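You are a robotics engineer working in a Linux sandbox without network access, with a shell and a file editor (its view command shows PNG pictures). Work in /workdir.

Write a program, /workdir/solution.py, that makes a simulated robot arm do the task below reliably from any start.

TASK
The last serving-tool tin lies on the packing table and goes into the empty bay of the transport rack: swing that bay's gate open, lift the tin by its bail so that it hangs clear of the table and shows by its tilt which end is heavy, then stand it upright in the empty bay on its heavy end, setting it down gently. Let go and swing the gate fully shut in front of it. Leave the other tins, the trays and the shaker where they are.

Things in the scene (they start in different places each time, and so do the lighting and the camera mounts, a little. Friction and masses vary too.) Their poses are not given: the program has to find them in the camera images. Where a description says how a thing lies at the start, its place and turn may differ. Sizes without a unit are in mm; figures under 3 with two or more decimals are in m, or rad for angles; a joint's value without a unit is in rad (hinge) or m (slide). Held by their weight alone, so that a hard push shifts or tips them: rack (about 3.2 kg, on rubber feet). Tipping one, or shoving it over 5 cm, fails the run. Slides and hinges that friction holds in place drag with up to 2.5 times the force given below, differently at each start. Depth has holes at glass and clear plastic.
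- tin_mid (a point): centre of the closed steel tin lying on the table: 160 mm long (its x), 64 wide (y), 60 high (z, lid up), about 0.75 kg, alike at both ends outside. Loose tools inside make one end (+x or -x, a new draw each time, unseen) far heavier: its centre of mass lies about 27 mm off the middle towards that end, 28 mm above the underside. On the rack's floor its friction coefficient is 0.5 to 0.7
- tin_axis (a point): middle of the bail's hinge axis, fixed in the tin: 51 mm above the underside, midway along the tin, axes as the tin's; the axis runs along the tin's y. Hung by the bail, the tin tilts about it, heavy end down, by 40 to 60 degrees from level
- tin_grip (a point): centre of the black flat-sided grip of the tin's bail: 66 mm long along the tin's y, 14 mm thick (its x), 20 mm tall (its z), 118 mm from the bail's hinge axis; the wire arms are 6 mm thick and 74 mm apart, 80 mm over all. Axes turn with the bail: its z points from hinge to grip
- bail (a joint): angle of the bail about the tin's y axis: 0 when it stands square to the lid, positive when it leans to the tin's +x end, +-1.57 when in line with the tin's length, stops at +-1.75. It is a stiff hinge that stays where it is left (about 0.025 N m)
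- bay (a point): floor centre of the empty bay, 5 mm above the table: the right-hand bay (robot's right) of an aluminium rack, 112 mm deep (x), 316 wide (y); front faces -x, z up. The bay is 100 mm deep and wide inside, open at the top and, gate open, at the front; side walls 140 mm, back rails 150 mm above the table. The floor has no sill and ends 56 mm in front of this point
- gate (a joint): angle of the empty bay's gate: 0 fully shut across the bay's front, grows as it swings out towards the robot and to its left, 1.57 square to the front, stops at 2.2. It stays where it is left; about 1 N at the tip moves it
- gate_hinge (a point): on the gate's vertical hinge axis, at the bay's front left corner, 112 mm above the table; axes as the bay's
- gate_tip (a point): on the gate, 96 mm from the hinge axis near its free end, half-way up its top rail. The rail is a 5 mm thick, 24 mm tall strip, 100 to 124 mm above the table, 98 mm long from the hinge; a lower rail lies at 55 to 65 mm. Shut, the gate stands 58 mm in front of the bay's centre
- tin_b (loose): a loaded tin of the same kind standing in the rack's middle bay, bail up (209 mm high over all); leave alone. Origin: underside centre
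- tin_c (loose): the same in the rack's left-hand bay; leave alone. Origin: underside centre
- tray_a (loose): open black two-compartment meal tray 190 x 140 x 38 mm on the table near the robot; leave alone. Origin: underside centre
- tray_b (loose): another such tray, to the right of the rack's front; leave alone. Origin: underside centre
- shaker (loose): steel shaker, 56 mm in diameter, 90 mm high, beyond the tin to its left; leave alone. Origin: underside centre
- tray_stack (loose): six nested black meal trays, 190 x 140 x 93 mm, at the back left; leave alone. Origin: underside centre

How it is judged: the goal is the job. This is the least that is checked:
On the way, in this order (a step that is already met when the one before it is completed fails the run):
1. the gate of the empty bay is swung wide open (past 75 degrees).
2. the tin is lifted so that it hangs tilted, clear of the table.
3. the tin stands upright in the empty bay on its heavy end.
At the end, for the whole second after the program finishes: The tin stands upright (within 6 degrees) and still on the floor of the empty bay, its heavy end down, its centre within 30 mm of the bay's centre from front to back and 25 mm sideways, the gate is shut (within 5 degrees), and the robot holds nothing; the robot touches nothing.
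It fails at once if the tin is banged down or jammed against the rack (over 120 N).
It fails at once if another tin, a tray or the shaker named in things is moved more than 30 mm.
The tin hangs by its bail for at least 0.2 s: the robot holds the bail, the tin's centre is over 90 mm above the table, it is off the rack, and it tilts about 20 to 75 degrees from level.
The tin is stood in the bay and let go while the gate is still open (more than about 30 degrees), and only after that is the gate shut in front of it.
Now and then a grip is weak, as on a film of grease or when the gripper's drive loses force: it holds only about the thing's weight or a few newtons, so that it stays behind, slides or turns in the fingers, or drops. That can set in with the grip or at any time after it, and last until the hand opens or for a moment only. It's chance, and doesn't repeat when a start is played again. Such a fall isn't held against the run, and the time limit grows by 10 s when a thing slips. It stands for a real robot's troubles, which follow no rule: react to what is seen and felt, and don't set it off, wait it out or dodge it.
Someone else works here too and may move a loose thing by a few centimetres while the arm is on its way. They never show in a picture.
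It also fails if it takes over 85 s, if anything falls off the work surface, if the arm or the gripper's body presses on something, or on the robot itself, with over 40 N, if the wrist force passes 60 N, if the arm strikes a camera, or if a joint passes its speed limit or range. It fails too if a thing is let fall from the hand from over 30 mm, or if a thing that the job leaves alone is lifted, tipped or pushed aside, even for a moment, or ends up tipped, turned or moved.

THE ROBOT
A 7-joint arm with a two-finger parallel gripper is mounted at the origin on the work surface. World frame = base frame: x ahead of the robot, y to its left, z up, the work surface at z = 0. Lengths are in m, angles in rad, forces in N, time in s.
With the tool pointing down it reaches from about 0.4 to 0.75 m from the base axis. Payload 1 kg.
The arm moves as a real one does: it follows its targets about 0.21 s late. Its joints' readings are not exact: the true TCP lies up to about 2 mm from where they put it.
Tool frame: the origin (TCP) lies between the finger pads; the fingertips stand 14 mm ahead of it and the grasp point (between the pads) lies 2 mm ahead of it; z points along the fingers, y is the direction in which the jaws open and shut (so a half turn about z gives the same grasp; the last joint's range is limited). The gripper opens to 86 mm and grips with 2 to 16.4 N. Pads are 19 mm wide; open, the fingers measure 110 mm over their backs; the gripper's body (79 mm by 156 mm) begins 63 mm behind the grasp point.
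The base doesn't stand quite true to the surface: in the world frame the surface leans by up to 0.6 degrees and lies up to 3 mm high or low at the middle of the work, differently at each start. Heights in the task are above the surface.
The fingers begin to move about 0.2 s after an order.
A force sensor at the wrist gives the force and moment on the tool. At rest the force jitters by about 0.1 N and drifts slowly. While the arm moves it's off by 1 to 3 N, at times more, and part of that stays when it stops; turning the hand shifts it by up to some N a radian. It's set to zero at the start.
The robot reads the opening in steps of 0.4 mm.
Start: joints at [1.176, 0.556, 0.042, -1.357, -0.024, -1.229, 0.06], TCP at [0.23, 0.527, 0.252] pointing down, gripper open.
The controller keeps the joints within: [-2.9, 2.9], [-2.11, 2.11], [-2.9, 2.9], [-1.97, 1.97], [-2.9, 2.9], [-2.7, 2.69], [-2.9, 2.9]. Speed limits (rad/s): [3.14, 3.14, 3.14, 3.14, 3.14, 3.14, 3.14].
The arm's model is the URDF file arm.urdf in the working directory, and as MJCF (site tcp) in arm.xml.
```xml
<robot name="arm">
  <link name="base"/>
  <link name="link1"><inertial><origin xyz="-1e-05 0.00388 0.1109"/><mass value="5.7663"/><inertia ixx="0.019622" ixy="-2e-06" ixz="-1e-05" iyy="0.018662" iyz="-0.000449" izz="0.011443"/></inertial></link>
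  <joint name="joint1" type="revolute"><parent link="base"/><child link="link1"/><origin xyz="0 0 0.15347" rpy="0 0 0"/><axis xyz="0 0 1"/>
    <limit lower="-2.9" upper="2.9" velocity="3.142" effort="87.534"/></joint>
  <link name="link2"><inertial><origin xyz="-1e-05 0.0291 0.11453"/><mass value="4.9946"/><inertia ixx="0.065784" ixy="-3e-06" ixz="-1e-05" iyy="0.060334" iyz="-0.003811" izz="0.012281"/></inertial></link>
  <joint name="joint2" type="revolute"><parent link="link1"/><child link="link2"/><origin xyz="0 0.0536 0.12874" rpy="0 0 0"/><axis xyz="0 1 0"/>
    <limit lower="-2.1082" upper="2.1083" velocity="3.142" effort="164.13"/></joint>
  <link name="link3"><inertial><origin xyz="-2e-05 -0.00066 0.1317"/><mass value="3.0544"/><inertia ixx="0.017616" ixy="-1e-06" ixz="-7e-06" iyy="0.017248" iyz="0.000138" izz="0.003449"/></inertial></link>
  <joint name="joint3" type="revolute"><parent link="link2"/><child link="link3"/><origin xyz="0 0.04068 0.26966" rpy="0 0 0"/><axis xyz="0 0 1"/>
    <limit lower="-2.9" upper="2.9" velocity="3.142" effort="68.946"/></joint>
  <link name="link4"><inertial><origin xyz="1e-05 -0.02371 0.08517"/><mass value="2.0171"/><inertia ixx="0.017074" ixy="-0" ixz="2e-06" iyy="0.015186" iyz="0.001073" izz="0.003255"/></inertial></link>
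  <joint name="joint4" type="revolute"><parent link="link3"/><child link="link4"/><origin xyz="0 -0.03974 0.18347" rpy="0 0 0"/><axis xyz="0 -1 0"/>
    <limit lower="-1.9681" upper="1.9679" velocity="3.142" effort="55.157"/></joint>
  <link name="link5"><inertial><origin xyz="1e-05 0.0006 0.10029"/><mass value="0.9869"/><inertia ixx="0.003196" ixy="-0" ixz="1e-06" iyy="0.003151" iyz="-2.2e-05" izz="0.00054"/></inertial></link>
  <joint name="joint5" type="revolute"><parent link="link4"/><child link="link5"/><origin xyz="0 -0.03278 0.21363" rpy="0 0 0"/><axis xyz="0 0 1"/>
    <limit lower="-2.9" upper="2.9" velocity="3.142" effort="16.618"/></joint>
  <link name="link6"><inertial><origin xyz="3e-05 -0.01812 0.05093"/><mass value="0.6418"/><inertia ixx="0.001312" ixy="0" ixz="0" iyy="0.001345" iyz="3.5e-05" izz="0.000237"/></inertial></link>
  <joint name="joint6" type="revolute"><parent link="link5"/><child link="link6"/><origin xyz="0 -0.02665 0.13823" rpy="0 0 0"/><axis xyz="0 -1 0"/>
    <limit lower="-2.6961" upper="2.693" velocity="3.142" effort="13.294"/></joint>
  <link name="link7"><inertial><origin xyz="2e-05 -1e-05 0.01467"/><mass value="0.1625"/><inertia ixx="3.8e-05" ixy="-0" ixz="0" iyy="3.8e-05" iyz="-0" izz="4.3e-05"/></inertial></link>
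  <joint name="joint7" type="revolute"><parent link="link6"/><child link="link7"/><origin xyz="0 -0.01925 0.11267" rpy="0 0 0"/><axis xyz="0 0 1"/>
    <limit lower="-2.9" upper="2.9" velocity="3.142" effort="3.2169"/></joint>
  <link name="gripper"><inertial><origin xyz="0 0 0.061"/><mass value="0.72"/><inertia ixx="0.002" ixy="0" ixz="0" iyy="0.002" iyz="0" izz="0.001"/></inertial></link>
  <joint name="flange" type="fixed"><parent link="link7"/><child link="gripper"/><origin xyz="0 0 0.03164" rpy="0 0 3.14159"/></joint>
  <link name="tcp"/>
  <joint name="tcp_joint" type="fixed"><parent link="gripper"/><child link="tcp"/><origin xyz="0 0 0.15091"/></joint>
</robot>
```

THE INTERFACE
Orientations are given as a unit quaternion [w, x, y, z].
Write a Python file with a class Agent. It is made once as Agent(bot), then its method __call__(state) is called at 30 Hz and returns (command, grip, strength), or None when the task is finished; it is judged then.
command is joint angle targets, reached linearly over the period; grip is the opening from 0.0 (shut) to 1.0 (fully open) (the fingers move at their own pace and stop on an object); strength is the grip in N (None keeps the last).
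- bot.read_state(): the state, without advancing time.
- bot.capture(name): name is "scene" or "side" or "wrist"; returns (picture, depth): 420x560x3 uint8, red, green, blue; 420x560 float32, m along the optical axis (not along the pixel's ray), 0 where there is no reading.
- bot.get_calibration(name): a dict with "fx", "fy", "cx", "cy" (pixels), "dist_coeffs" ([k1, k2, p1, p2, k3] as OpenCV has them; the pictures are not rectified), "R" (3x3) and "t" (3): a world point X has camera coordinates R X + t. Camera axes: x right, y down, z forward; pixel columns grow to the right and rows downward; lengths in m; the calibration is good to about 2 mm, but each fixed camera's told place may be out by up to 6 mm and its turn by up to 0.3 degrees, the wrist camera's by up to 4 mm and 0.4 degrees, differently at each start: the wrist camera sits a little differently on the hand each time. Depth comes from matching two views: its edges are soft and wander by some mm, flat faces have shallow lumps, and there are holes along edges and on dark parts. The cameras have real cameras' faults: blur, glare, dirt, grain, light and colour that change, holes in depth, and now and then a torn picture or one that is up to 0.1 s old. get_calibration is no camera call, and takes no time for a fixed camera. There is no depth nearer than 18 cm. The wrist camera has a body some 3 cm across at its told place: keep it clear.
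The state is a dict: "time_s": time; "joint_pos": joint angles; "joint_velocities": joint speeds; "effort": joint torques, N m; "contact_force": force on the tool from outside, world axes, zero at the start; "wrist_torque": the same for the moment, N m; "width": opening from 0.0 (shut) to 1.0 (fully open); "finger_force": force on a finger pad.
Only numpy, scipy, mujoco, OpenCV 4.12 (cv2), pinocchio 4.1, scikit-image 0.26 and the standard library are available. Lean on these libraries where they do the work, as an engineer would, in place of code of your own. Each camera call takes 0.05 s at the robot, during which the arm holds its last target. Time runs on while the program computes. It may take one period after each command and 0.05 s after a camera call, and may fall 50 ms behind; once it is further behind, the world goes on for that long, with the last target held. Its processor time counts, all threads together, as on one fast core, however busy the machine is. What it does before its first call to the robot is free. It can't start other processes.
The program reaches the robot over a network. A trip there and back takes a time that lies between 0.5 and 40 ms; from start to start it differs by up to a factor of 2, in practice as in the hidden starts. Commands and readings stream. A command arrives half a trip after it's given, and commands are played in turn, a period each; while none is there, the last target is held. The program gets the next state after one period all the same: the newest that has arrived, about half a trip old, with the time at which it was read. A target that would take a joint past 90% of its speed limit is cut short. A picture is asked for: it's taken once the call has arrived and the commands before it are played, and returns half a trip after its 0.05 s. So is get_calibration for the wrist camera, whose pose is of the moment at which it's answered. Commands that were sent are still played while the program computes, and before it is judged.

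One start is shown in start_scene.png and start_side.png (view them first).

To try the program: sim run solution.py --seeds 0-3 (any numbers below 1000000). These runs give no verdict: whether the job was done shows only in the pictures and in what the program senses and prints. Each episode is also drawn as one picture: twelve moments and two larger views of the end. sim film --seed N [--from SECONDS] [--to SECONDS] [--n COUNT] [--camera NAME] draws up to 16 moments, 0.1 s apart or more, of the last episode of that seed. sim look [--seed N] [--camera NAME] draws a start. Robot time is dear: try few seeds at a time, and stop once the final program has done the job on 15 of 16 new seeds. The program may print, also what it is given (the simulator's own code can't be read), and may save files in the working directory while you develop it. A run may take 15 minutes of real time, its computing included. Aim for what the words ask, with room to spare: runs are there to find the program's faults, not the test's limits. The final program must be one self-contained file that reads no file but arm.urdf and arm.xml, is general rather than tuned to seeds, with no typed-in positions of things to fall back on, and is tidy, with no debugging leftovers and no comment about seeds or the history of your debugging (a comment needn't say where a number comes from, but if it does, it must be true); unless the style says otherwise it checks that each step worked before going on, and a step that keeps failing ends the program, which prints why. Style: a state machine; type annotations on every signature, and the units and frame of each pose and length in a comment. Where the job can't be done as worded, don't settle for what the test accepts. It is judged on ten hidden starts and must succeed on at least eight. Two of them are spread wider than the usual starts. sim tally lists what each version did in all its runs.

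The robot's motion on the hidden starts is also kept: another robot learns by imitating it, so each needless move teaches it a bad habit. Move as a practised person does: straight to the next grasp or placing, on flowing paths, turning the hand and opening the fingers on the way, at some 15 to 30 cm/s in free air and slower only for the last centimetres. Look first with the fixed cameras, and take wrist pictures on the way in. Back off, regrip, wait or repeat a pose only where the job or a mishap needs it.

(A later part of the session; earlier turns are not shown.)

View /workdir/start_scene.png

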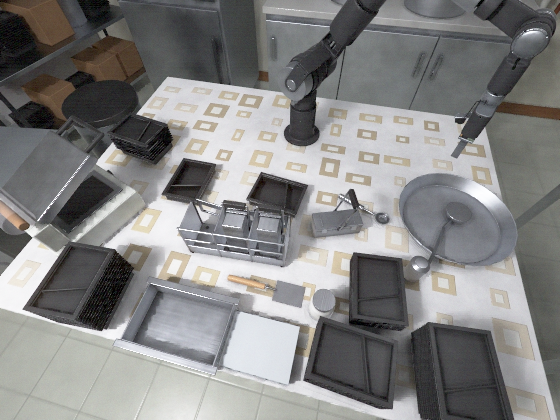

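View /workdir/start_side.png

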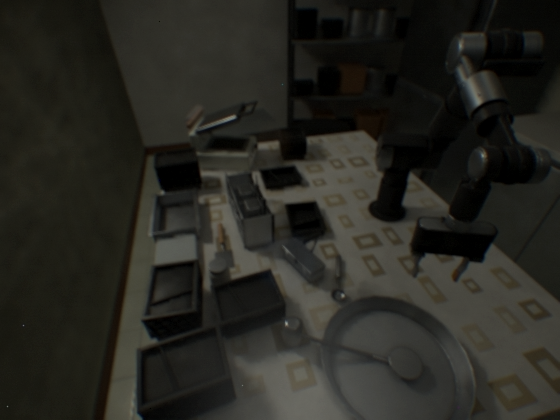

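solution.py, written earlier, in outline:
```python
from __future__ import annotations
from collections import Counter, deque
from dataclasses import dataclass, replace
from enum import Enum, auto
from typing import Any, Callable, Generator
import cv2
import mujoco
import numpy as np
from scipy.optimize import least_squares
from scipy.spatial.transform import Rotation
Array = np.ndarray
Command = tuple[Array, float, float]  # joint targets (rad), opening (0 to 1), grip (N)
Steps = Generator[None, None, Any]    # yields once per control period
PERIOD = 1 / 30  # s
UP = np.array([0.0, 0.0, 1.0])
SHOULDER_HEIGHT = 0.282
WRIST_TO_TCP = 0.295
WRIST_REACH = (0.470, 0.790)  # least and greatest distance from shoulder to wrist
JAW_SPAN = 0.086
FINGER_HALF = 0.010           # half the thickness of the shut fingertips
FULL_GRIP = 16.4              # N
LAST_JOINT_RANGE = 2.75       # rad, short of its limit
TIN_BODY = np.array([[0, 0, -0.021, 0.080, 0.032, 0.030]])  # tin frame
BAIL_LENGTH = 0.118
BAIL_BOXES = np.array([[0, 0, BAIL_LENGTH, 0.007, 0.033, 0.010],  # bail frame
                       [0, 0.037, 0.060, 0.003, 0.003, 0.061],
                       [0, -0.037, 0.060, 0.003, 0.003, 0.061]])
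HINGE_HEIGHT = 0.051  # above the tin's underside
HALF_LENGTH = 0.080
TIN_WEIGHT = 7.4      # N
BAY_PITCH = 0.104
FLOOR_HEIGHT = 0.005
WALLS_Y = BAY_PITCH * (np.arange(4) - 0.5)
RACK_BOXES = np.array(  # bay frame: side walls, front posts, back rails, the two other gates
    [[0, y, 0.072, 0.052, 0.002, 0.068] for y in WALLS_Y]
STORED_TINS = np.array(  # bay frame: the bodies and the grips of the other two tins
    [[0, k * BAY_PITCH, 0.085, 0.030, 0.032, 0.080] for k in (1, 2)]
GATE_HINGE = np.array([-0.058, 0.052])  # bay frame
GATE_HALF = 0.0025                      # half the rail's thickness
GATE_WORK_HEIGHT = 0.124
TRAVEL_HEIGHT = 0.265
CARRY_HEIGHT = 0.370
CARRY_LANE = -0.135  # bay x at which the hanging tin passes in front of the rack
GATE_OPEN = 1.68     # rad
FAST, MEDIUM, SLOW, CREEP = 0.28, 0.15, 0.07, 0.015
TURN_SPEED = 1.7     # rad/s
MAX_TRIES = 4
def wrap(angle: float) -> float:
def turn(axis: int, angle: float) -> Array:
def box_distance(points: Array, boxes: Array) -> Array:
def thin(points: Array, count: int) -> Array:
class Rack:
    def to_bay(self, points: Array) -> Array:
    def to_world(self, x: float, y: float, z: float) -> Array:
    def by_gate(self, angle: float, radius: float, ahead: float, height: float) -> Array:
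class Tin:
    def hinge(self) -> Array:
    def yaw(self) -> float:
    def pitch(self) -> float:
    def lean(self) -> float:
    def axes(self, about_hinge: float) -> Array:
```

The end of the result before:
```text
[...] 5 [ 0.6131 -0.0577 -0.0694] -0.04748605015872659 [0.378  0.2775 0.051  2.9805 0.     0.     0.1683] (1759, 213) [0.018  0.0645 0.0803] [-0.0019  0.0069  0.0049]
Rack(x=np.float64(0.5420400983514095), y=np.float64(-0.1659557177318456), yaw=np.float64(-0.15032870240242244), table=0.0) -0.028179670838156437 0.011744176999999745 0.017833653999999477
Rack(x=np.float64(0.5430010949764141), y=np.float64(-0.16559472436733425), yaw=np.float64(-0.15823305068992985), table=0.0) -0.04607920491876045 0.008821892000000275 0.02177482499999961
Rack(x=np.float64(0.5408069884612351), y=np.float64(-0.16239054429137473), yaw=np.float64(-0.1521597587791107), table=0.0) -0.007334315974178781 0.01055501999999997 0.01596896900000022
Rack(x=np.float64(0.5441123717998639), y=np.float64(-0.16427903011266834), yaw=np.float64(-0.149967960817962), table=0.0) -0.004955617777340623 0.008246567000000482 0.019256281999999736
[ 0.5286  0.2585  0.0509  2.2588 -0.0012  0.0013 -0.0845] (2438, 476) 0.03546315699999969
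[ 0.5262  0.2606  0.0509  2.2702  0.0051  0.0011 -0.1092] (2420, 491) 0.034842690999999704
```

```bash
cd /workdir; cat > dev/wrap.py <<'E'

import pickle, os, time, traceback
_Base=Agent
class _Bot:
    def __init__(s,bot,o): s.b=bot; s.o=o
    def read_state(s): return s.b.read_state()
    def get_calibration(s,n):
        c=s.b.get_calibration(n); s.o.cal[n]=c; return c
    def capture(s,n):
        r=s.b.capture(n); s.o.last=r; return r
class Agent(_Base):
    def __init__(s,bot):
        s.cal={}; s.log=[]; s.pics=[]; s.prev=None; s.id=len(os.listdir('data')); open(f'data/run{s.id}.pkl','wb').close(); print('run',s.id)
        super().__init__(_Bot(bot,s))
    def look(s,n):
        v=super().look(n); s.pics.append(dict(t=s.sensed['time_s'],name=n,state=s.state.name,pic=s.last,pts=v.points,plane=v.plane,tcp=v.tcp,pose=s.trajectory.pose,rack=s.rack and (s.rack.x,s.rack.y,s.rack.yaw),tin=s.tin and s.tin.values,gate=s.gate)); return v
    def __call__(s,st):
        try: r=super().__call__(st)
        except Exception: traceback.print_exc(); print(traceback.format_exc()); r=None
        s.log.append(dict(st=st,pose=s.trajectory.pose,q=s.joints,state=s.state.name,open=s.opening))
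        if s.state!=s.prev:
            s.prev=s.state; print(f"  [{st['time_s']:.1f}] {s.state.name} gate {s.gate:.3f}", s.rack and np.round([s.rack.x,s.rack.y,s.rack.yaw,s.rack.table],4), s.tin and s.tin.values.round(3))
        if r is None or (st['time_s']>80 and not hasattr(s,'sv')):
            s.sv=1; pickle.dump((s.cal,s.log,s.pics),open(f'data/run{s.id}.pkl','wb'))
        return r
E
cat > dev/go.sh <<'E'
#!/bin/bash
cd /workdir; cat solution.py dev/wrap.py $2 > dev/w.py; sim run dev/w.py --seeds $1
E
chmod +x dev/go.sh; dev/go.sh 0-0
```

```text
seed 0: ran (30.3 s, 0.45 s of it while the program computed)
  peaks (forces smoothed over 0.04 s; joint_speed as a share of its limit): {'wrist_N': 7.87, 'joint_speed': 0.44}
  printed:
    run 7
      [0.0] SURVEY gate 0.015 [ 0.5412 -0.1635 -0.1477  0.    ] [ 0.528  0.262  0.051  2.258  0.     0.    -0.079]
      [0.3] OPEN_GATE gate 0.015 [ 0.5412 -0.1635 -0.1477  0.    ] [ 0.528  0.262  0.051  2.258  0.     0.    -0.079]
      [7.0] GRASP gate 1.620 [ 0.5438 -0.1652 -0.1459  0.0027] [ 0.528  0.262  0.051  2.258  0.     0.    -0.079]
      [11.5] LIFT gate 1.620 [ 0.5438 -0.1652 -0.1459  0.0027] [ 0.526  0.26   0.051  2.268 -0.    -0.    -0.083]
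      [12.7] CARRY gate 1.620 [ 0.5438 -0.1652 -0.1459  0.0027] [ 0.526  0.26   0.051  2.268 -0.    -0.    -0.083]
      [16.0] STAND gate 1.620 [ 0.5466 -0.1659 -0.144   0.0008] [ 0.526  0.26   0.051  2.268 -0.    -0.    -0.083]
    touch [-0.00037179 -0.0002966   0.00100774] -6.668224322644871
    20.5 s, STAND: the tin is not below the hand
      [20.3] RECOVER gate 1.620 [ 0.5466 -0.1659 -0.144   0.0008] [ 0.526  0.26   0.051  2.268 -0.    -0.    -0.083]
      [22.3] GRASP gate 1.620 [ 0.5466 -0.1659 -0.144   0.0008] [ 5.670e-01 -1.710e-01  8.400e-02  2.985e+00  3.000e-03 -1.568e+00
     -2.000e-03]
    23.2 s, GRASP: the tin is not where it was
      [23.1] RECOVER gate 1.620 [ 0.5466 -0.1659 -0.144   0.0008] [ 5.670e-01 -1.710e-01  8.400e-02  2.985e+00  3.000e-03 -1.568e+00
     -2.000e-03]
      [24.2] GRASP gate 1.620 [ 0.5466 -0.1659 -0.144   0.0008] [ 5.650e-01 -1.710e-01  8.400e-02  2.991e+00  2.000e-03 -1.568e+00
     -1.500e-02]
    25.1 s, GRASP: the tin is not where it was
      [25.0] RECOVER gate 1.620 [ 0.5466 -0.1659 -0.144   0.0008] [ 5.650e-01 -1.710e-01  8.400e-02  2.991e+00  2.000e-03 -1.568e+00
     -1.500e-02]
      [26.0] GRASP gate 1.620 [ 0.5466 -0.1659 -0.144   0.0008] [ 0.562 -0.17   0.084  2.999  0.003 -1.571 -0.04 ]
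    27.0 s, GRASP: the tin is not where it was
      [26.9] RECOVER gate 1.620 [ 0.5466 -0.1659 -0.144   0.0008] [ 0.562 -0.17   0.084  2.999  0.003 -1.571 -0.04 ]
      [27.9] GRASP gate 1.620 [ 0.5466 -0.1659 -0.144   0.0008] [ 5.660e-01 -1.710e-01  8.500e-02  3.008e+00 -3.000e-03 -1.568e+00
     -5.000e-03]
    28.8 s, GRASP: the tin is not where it was
    Giving up: GRASP failed 4 times.
seed 0 drawn, picture: /workdir/pics/film_8_0.png
1 run
```

View /workdir/pics/film_8_0.png

```bash
cd /workdir; cat > dev/lg.py <<'E'
import os,sys,pickle,numpy as np,cv2
os.chdir('/workdir');sys.path.insert(0,'.')
from solution import *
np.set_printoptions(precision=4,suppress=True,linewidth=190)
def load(i): return pickle.load(open(f'data/run{i}.pkl','rb'))
if __name__=='__main__':
    cal,log,pics=load(sys.argv[1]);arm=Arm()
    if len(sys.argv)>2:
        a,b,k=float(sys.argv[2]),float(sys.argv[3]),int(sys.argv[4])
        for l in [l for l in log if a<=l['st']['time_s']<=b][::k]:
            st=l['st'];p=arm.forward(st['joint_pos'])[0]
            print(f"{st['time_s']:.2f} {l['state'][:5]}",(l['pose'][:3]*1e3).round(1),(p*1e3).round(1),'F',st['contact_force'].round(1),'M',st['wrist_torque'].round(2),f"w{st['width']*86:.1f} f{st['finger_force']:.1f}")
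    else:
        W=[p for p in pics if p['name']=='wrist'][:12]
        ims=[]
        for p in W:
            im=p['pic'][0][:,:,::-1].copy();cv2.putText(im,f"{p['t']:.1f} {p['state']}",(5,25),0,.8,(0,0,255),2);ims.append(cv2.resize(im,(480,360)))
        while len(ims)%4: ims.append(ims[0]*0)
        S=np.vstack([np.hstack(ims[i:i+4]) for i in range(0,len(ims),4)])
        T=np.array([l['st']['time_s'] for l in log]);P=np.array([arm.forward(l['st']['joint_pos'])[0] for l in log]);F=np.array([l['st']['contact_force'] for l in log])
        V=np.linalg.norm(np.gradient(P,T,axis=0),axis=1)
        G=np.full((500,1920,3),255,np.uint8);X=T/T[-1]*1900
        for t in range(int(T[-1])+1): x=int(t/T[-1]*1900);cv2.line(G,(x,0),(x,500),(220,220,220));cv2.putText(G,str(t),(x,12),0,.4,(0,0,0))
        for y in(40,140,240,370): cv2.line(G,(0,y),(1920,y),(200,200,200))
        for y,c in[(240-V*500,(0,0,0)),(240-P[:,2]*500,(200,0,200)),(370-F[:,0]*10,(0,0,255)),(370-F[:,1]*10,(0,160,0)),(370-F[:,2]*10,(255,0,0))]:
            cv2.polylines(G,[np.c_[X,y].astype(np.int32)],False,c,1,cv2.LINE_AA)
        cv2.imwrite('dev/a.png',np.vstack([S,G]))
E
python dev/lg.py 7; python dev/lg.py 7 10.4 13 3; python dev/lg.py 7 16.8 21 2
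```

View /workdir/dev/a.png

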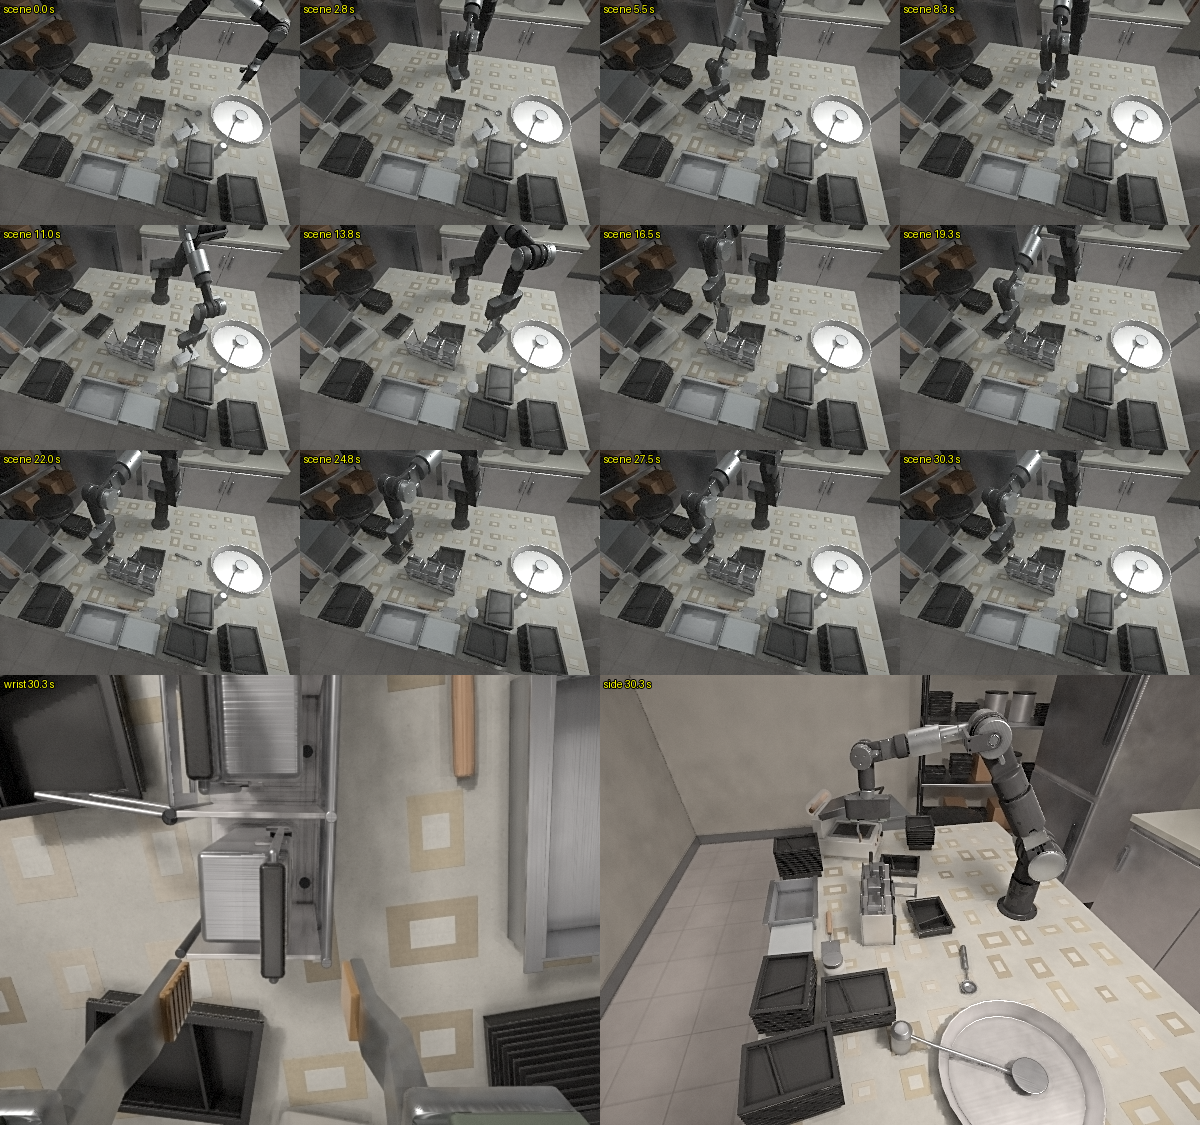

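```text
10.43 GRASP [533.1 251.8 185.9] [535.5 251.  213.7] F [ 1.4 -0.1  0.7] M [-0.06 -0.08 -0.01] w59.9 f0.0
10.53 GRASP [532.6 252.3 177.1] [534.6 251.4 202.4] F [ 1.1 -0.6  1.3] M [-0.06 -0.06 -0.01] w59.9 f0.0
10.62 GRASP [532.4 252.7 171.8] [533.8 251.9 192.4] F [ 1.8 -0.9  0.9] M [-0.06 -0.07 -0.  ] w59.9 f0.0
10.72 GRASP [532.3 252.7 170.9] [533.2 252.4 183.2] F [ 1.6 -0.7  0.9] M [-0.05 -0.06 -0.02] w59.9 f0.0
10.82 GRASP [532.3 252.7 170.9] [532.4 252.7 176. ] F [ 0.8 -1.2  0.2] M [-0.04 -0.07 -0.01] w59.9 f0.0
10.93 GRASP [532.3 252.7 170.9] [532.3 252.8 172.7] F [ 1.2 -0.5  0.3] M [-0.04 -0.07 -0.  ] w59.9 f0.0
11.03 GRASP [532.3 252.7 170.9] [531.8 252.5 171.4] F [ 1.1 -0.5  0.9] M [-0.05 -0.09 -0.  ] w59.9 f0.0
11.12 GRASP [532.3 252.7 170.9] [531.  252.1 170.3] F [ 0.8 -0.5  0.6] M [-0.05 -0.08 -0.01] w58.1 f0.0
11.22 GRASP [532.3 252.7 170.9] [530.1 251.8 169.5] F [ 0.9 -0.2  0.5] M [-0.05 -0.05 -0.02] w43.2 f0.0
11.32 GRASP [532.3 252.7 170.9] [531.  252.2 169.9] F [ 0.5 -0.4  0.7] M [-0.03 -0.08  0.  ] w25.0 f0.0
11.43 GRASP [532.3 252.7 170.9] [531.9 251.9 170.3] F [ 1.2 -0.9 -0.6] M [-0.19 -0.09 -0.04] w14.2 f16.3
11.53 LIFT [532.2 252.8 171.1] [532.  251.8 170.3] F [ 0.6 -1.2  0. ] M [-0.26 -0.02 -0.02] w14.2 f16.3
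11.62 LIFT [531.4 253.8 173.1] [532.  251.9 170.3] F [ 0.4 -1.2 -0. ] M [-0.28  0.   -0.03] w14.2 f16.3
11.72 LIFT [529.4 256.2 177.7] [531.9 252.  170.3] F [ 0.6 -1.3 -1. ] M [-0.28 -0.02 -0.03] w14.2 f16.3
11.82 LIFT [527.3 258.8 183.3] [531.2 252.7 170.4] F [ 1.1 -1.3 -3.8] M [-0.28 -0.29 -0.02] w14.2 f16.4
11.93 LIFT [526.3 260.  189.2] [528.8 255.2 170.9] F [ 1.9 -1.3 -5.2] M [-0.06 -0.2  -0.01] w14.2 f16.3
12.03 LIFT [526.2 260.1 196.9] [526.8 259.  175.3] F [ 1.  -1.4 -6.4] M [-0.19 -0.07 -0.02] w14.2 f16.3
12.12 LIFT [526.2 260.1 207.3] [526.7 262.1 183.4] F [ 2.1 -0.4 -5.2] M [-0.02 -0.12 -0.01] w14.2 f16.3
12.22 LIFT [526.2 260.1 218.3] [524.5 261.9 190.1] F [ 1.   0.3 -5.8] M [ 0.15 -0.12  0.02] w14.2 f16.3
12.32 LIFT [526.2 260.1 229.3] [523.8 259.2 198.9] F [ 0.6 -0.4 -6.5] M [-0.17  0.07 -0.03] w14.2 f16.3
12.43 LIFT [526.2 260.1 240.3] [525.5 258.7 210.1] F [ 0.9 -0.  -7.4] M [-0.15 -0.11 -0.01] w14.2 f16.3
12.53 LIFT [526.2 260.1 251.3] [525.6 260.6 221.7] F [ 0.7  2.  -7.5] M [0.22 0.02 0.01] w13.8 f16.4
12.62 LIFT [526.2 260.1 261.1] [525.4 260.  232.9] F [ 0.2  0.7 -6.7] M [0.16 0.18 0.01] w13.8 f16.4
12.81 CARRY [526.2 260.1 268.4] [526.8 258.8 253.1] F [ 0.7  0.2 -6.2] M [-0.06 -0.03 -0.01] w14.2 f16.4
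12.91 CARRY [526.2 260.1 277.1] [527.2 259.5 259.6] F [ 1.7 -0.3 -7. ] M [ 0.01 -0.18 -0.01] w14.2 f16.4
16.80 STAND [ 484.6 -158.4  263.8] [ 472.2 -156.2  290.1] F [ 0.3  0.6 -6.9] M [-0.05 -0.02  0.02] w14.2 f16.4
16.87 STAND [ 487.3 -158.8  258.4] [ 475.5 -156.7  282.1] F [ 0.2 -0.1 -7.1] M [-0.    0.02  0.  ] w14.2 f16.4
16.93 STAND [ 490.  -159.2  252.9] [ 478.6 -157.2  275.3] F [ 0.5 -0.5 -7.6] M [0.01 0.03 0.  ] w14.2 f16.4
17.00 STAND [ 492.6 -159.6  247.5] [ 481.8 -157.9  269.4] F [-0.5  0.  -7. ] M [-0.01  0.01 -0.  ] w14.2 f16.4
17.07 STAND [ 495.3 -160.   242.1] [ 484.8 -158.6  263.9] F [-0.3 -1.  -6.8] M [-0.05 -0.   -0.  ] w14.2 f16.4
17.13 STAND [ 498.  -160.4  236.7] [ 487.6 -159.   258.5] F [-0.4  0.6 -5.5] M [-0.04  0.01  0.  ] w14.2 f16.4
17.20 STAND [ 500.6 -160.8  231.4] [ 490.2 -159.2  252.9] F [-0.  -0.4 -7.2] M [0.   0.04 0.  ] w14.2 f16.4
17.27 STAND [ 502.8 -161.1  227. ] [ 492.8 -159.5  247.3] F [-0.6  0.1 -6.2] M [-0.    0.04  0.  ] w14.2 f16.4
17.33 STAND [ 504.3 -161.3  224. ] [ 495.6 -159.9  241.9] F [-0.4  0.3 -7.4] M [-0.01  0.02  0.01] w14.2 f16.4
17.40 STAND [ 505.1 -161.4  222.3] [ 498.3 -160.4  236.6] F [-0.9  0.2 -7.3] M [-0.04  0.01  0.  ] w14.2 f16.4
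17.47 STAND [ 505.6 -161.5  221.3] [ 500.6 -160.7  231.6] F [ 0.2  0.1 -7.7] M [-0.04 -0.01  0.01] w14.2 f16.4
17.53 STAND [ 506.  -161.5  220.4] [ 502.3 -160.9  227.6] F [ 0.1  0.9 -8.8] M [-0.01 -0.    0.01] w14.2 f16.4
17.60 STAND [ 506.5 -161.6  219.5] [ 503.5 -161.   224.7] F [-0.4  0.7 -8.2] M [-0.01  0.02  0.01] w14.2 f16.4
17.67 STAND [ 506.9 -161.7  218.6] [ 504.5 -161.2  222.9] F [-0.9  0.6 -7.2] M [0.   0.02 0.01] w14.2 f16.4
17.73 STAND [ 507.4 -161.7  217.7] [ 505.3 -161.5  221.8] F [-0.7  0.6 -7.1] M [-0.02  0.01 -0.  ] w14.2 f16.4
17.80 STAND [ 507.8 -161.8  216.8] [ 505.8 -161.6  220.7] F [-0.3  0.4 -6.5] M [-0.03  0.01  0.01] w14.2 f16.4
17.87 STAND [ 508.3 -161.9  216. ] [ 506.2 -161.6  219.7] F [-0.3  0.6 -6.9] M [-0.    0.04 -0.  ] w14.2 f16.4
17.93 STAND [ 508.7 -161.9  215.1] [ 506.6 -161.6  218.6] F [-0.6  0.7 -6.6] M [0.02 0.04 0.  ] w14.2 f16.4
18.00 STAND [ 509.1 -162.   214.2] [ 507.2 -161.6  217.7] F [-0.7  0.7 -6.9] M [-0.01  0.02  0.01] w14.2 f16.4
18.07 STAND [ 509.6 -162.1  213.3] [ 507.6 -161.9  217.1] F [-0.9  0.8 -3.7] M [0.02 0.12 0.01] w13.8 f16.4
18.13 STAND [ 507.9 -162.2  217. ] [ 507.9 -162.2  217. ] F [-1.6  0.6 -0.7] M [0.15 0.24 0.01] w13.8 f16.4
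18.20 STAND [ 508.1 -162.2  217. ] [ 508.5 -162.4  216.9] F [-1.8  0.4  2.5] M [0.21 0.35 0.01] w13.8 f16.4
18.27 STAND [ 509.  -162.3  217.1] [ 509.6 -162.8  216.9] F [-1.3  0.8  5.6] M [0.26 0.26 0.01] w13.8 f16.4
18.33 STAND [ 510.6 -162.6  217.2] [ 509.6 -162.7  216.9] F [-1.1  0.6  5.2] M [0.21 0.14 0.  ] w13.8 f16.4
18.40 STAND [ 513.1 -163.   217.2] [ 509.7 -162.7  216.9] F [-0.8  0.8  5.4] M [ 0.22  0.16 -0.  ] w13.8 f16.4
18.47 STAND [ 516.1 -163.4  217.2] [ 509.5 -162.8  216.9] F [-0.8  0.5  4.2] M [ 0.19  0.06 -0.  ] w13.8 f16.4
18.53 STAND [ 519.4 -163.9  217.1] [ 509.6 -162.5  216.9] F [-1.3  0.5  3.4] M [0.13 0.13 0.01] w13.8 f16.4
18.60 STAND [ 522.7 -164.4  216.9] [ 510.6 -162.7  217. ] F [-2.2  1.   3.6] M [0.13 0.34 0.01] w13.8 f16.4
18.67 STAND [ 526.  -164.9  216.5] [ 512.8 -163.2  217.1] F [-2.   0.4  3.2] M [0.19 0.39 0.  ] w13.8 f16.4
18.73 STAND [ 529.2 -165.4  216. ] [ 516.7 -163.7  217. ] F [-0.8  0.6  3.3] M [0.12 0.14 0.01] w13.8 f16.4
18.80 STAND [ 532.5 -165.9  215.4] [ 520.6 -164.1  216.8] F [-0.3  1.2  2.7] M [ 0.06 -0.01  0.  ] w13.8 f16.4
18.87 STAND [ 535.7 -166.4  214.7] [ 523.5 -164.5  216.6] F [-0.8  1.2  2.3] M [0.06 0.02 0.01] w13.8 f16.4
18.93 STAND [ 538.9 -166.9  213.9] [ 526.6 -165.1  216.2] F [0.1 0.9 1.8] M [ 0.07 -0.03  0.01] w14.2 f16.4
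19.00 STAND [ 542.  -167.4  213. ] [ 530.1 -165.5  215.6] F [-0.2 -0.6  1.7] M [ 0.03 -0.14 -0.01] w14.2 f16.4
19.07 STAND [ 545.2 -167.9  211.9] [ 533.3 -165.9  215. ] F [-0.6 -0.   1.5] M [ 0.03 -0.16 -0.  ] w14.2 f16.4
19.13 STAND [ 548.3 -168.3  210.8] [ 536.4 -166.4  214.3] F [-0.2 -0.4  1.7] M [ 0.02 -0.19  0.  ] w14.2 f16.4
19.20 STAND [ 551.3 -168.8  209.5] [ 539.5 -166.9  213.4] F [-0.1  0.1  1.8] M [ 0.01 -0.25 -0.  ] w14.2 f16.4
19.27 STAND [ 554.3 -169.3  208.2] [ 542.6 -167.3  212.4] F [-0.3  0.2  0.7] M [ 0.   -0.27  0.01] w14.2 f16.4
19.33 STAND [ 557.3 -169.7  206.7] [ 545.7 -167.7  211.4] F [ 0.1 -0.3 -0.2] M [ 0.   -0.3   0.02] w14.2 f16.4
19.40 STAND [ 560.  -170.1  205.2] [ 548.7 -168.2  210.2] F [ 0.6 -0.3 -0.5] M [ 0.01 -0.33  0.01] w14.2 f16.4
19.47 STAND [ 562.2 -170.5  203.9] [ 551.7 -168.6  208.9] F [0.2 0.  0.1] M [ 0.01 -0.35  0.  ] w14.2 f16.4
19.53 STAND [ 563.6 -170.7  203. ] [ 554.6 -169.2  207.5] F [0.5 0.  0. ] M [ 0.01 -0.38 -0.02] w14.2 f16.4
19.60 STAND [ 564.4 -170.8  202.5] [ 557.4 -169.6  206. ] F [ 1.6  0.7 -0.6] M [ 0.02 -0.41 -0.01] w14.2 f16.4
19.67 STAND [ 564.7 -170.8  202.4] [ 559.8 -170.   204.6] F [ 1.   0.8 -1.2] M [ 0.02 -0.43 -0.02] w14.2 f16.4
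19.73 STAND [ 564.7 -170.8  202.4] [ 561.2 -170.4  203.2] F [ 0.6  0.4 -0.9] M [ 0.03 -0.33 -0.03] w14.2 f16.4
19.80 STAND [ 564.7 -170.8  202.4] [ 561.9 -170.8  202.6] F [-0.2  1.2 -0.4] M [ 0.11 -0.11 -0.02] w14.2 f16.4
19.87 STAND [ 564.7 -170.8  202.4] [ 562.3 -170.8  202.6] F [-1.1  0.4  1.4] M [ 0.13  0.13 -0.02] w13.8 f16.4
19.93 STAND [ 564.7 -170.8  202.4] [ 562.5 -171.   202.5] F [-1.5  1.5  2.2] M [ 0.27  0.29 -0.02] w13.8 f16.4
20.00 STAND [ 564.7 -170.8  202.4] [ 562.8 -170.9  202.5] F [-1.7  1.6  2.9] M [ 0.26  0.4  -0.02] w13.8 f16.4
20.07 STAND [ 564.7 -170.8  202.4] [ 562.9 -170.9  202.5] F [-2.   1.2  2.9] M [ 0.22  0.51 -0.02] w13.8 f16.4
20.13 STAND [ 564.7 -170.8  202.4] [ 563.  -170.9  202.5] F [-2.3  1.   3.5] M [ 0.21  0.55 -0.  ] w13.8 f16.4
20.20 STAND [ 564.7 -170.8  202.4] [ 563.1 -171.   202.5] F [-2.4  1.2  3.8] M [ 0.31  0.6  -0.02] w13.8 f16.4
20.27 RECOV [ 564.7 -170.8  202.4] [ 563.3 -171.   202.5] F [-2.7  1.1  3.7] M [ 0.27  0.68 -0.  ] w13.8 f16.4
20.59 RECOV [ 564.7 -170.8  202.4] [ 564.  -171.2  202.5] F [-2.6  0.5  4.1] M [0.17 0.76 0.03] w13.8 f16.4
20.66 RECOV [ 564.7 -170.8  202.4] [ 564.3 -171.3  202.5] F [-2.8  0.3  3.7] M [0.14 0.69 0.02] w13.8 f16.4
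20.73 RECOV [ 564.7 -170.8  202.4] [ 564.6 -171.3  202.5] F [-2.7  0.5  4. ] M [0.11 0.68 0.01] w13.8 f16.4
20.79 RECOV [ 564.7 -170.8  202.4] [ 566.  -171.3  202.2] F [-0.2 -0.7  0.3] M [-0.03 -0.    0.01] w16.0 f0.1
20.86 RECOV [ 564.7 -170.8  202.4] [ 566.7 -170.5  201.8] F [-0.5  0.1  0.8] M [ 0.01  0.03 -0.01] w25.4 f0.0
20.93 RECOV [ 564.7 -170.8  202.4] [ 567.  -170.2  201.9] F [-0.6  0.2  0.2] M [0.03 0.01 0.  ] w36.7 f0.0
20.99 RECOV [ 564.7 -170.8  203.2] [ 566.4 -170.6  202. ] F [-0.7 -0.1  0.7] M [0.01 0.03 0.  ] w48.6 f0.0
```

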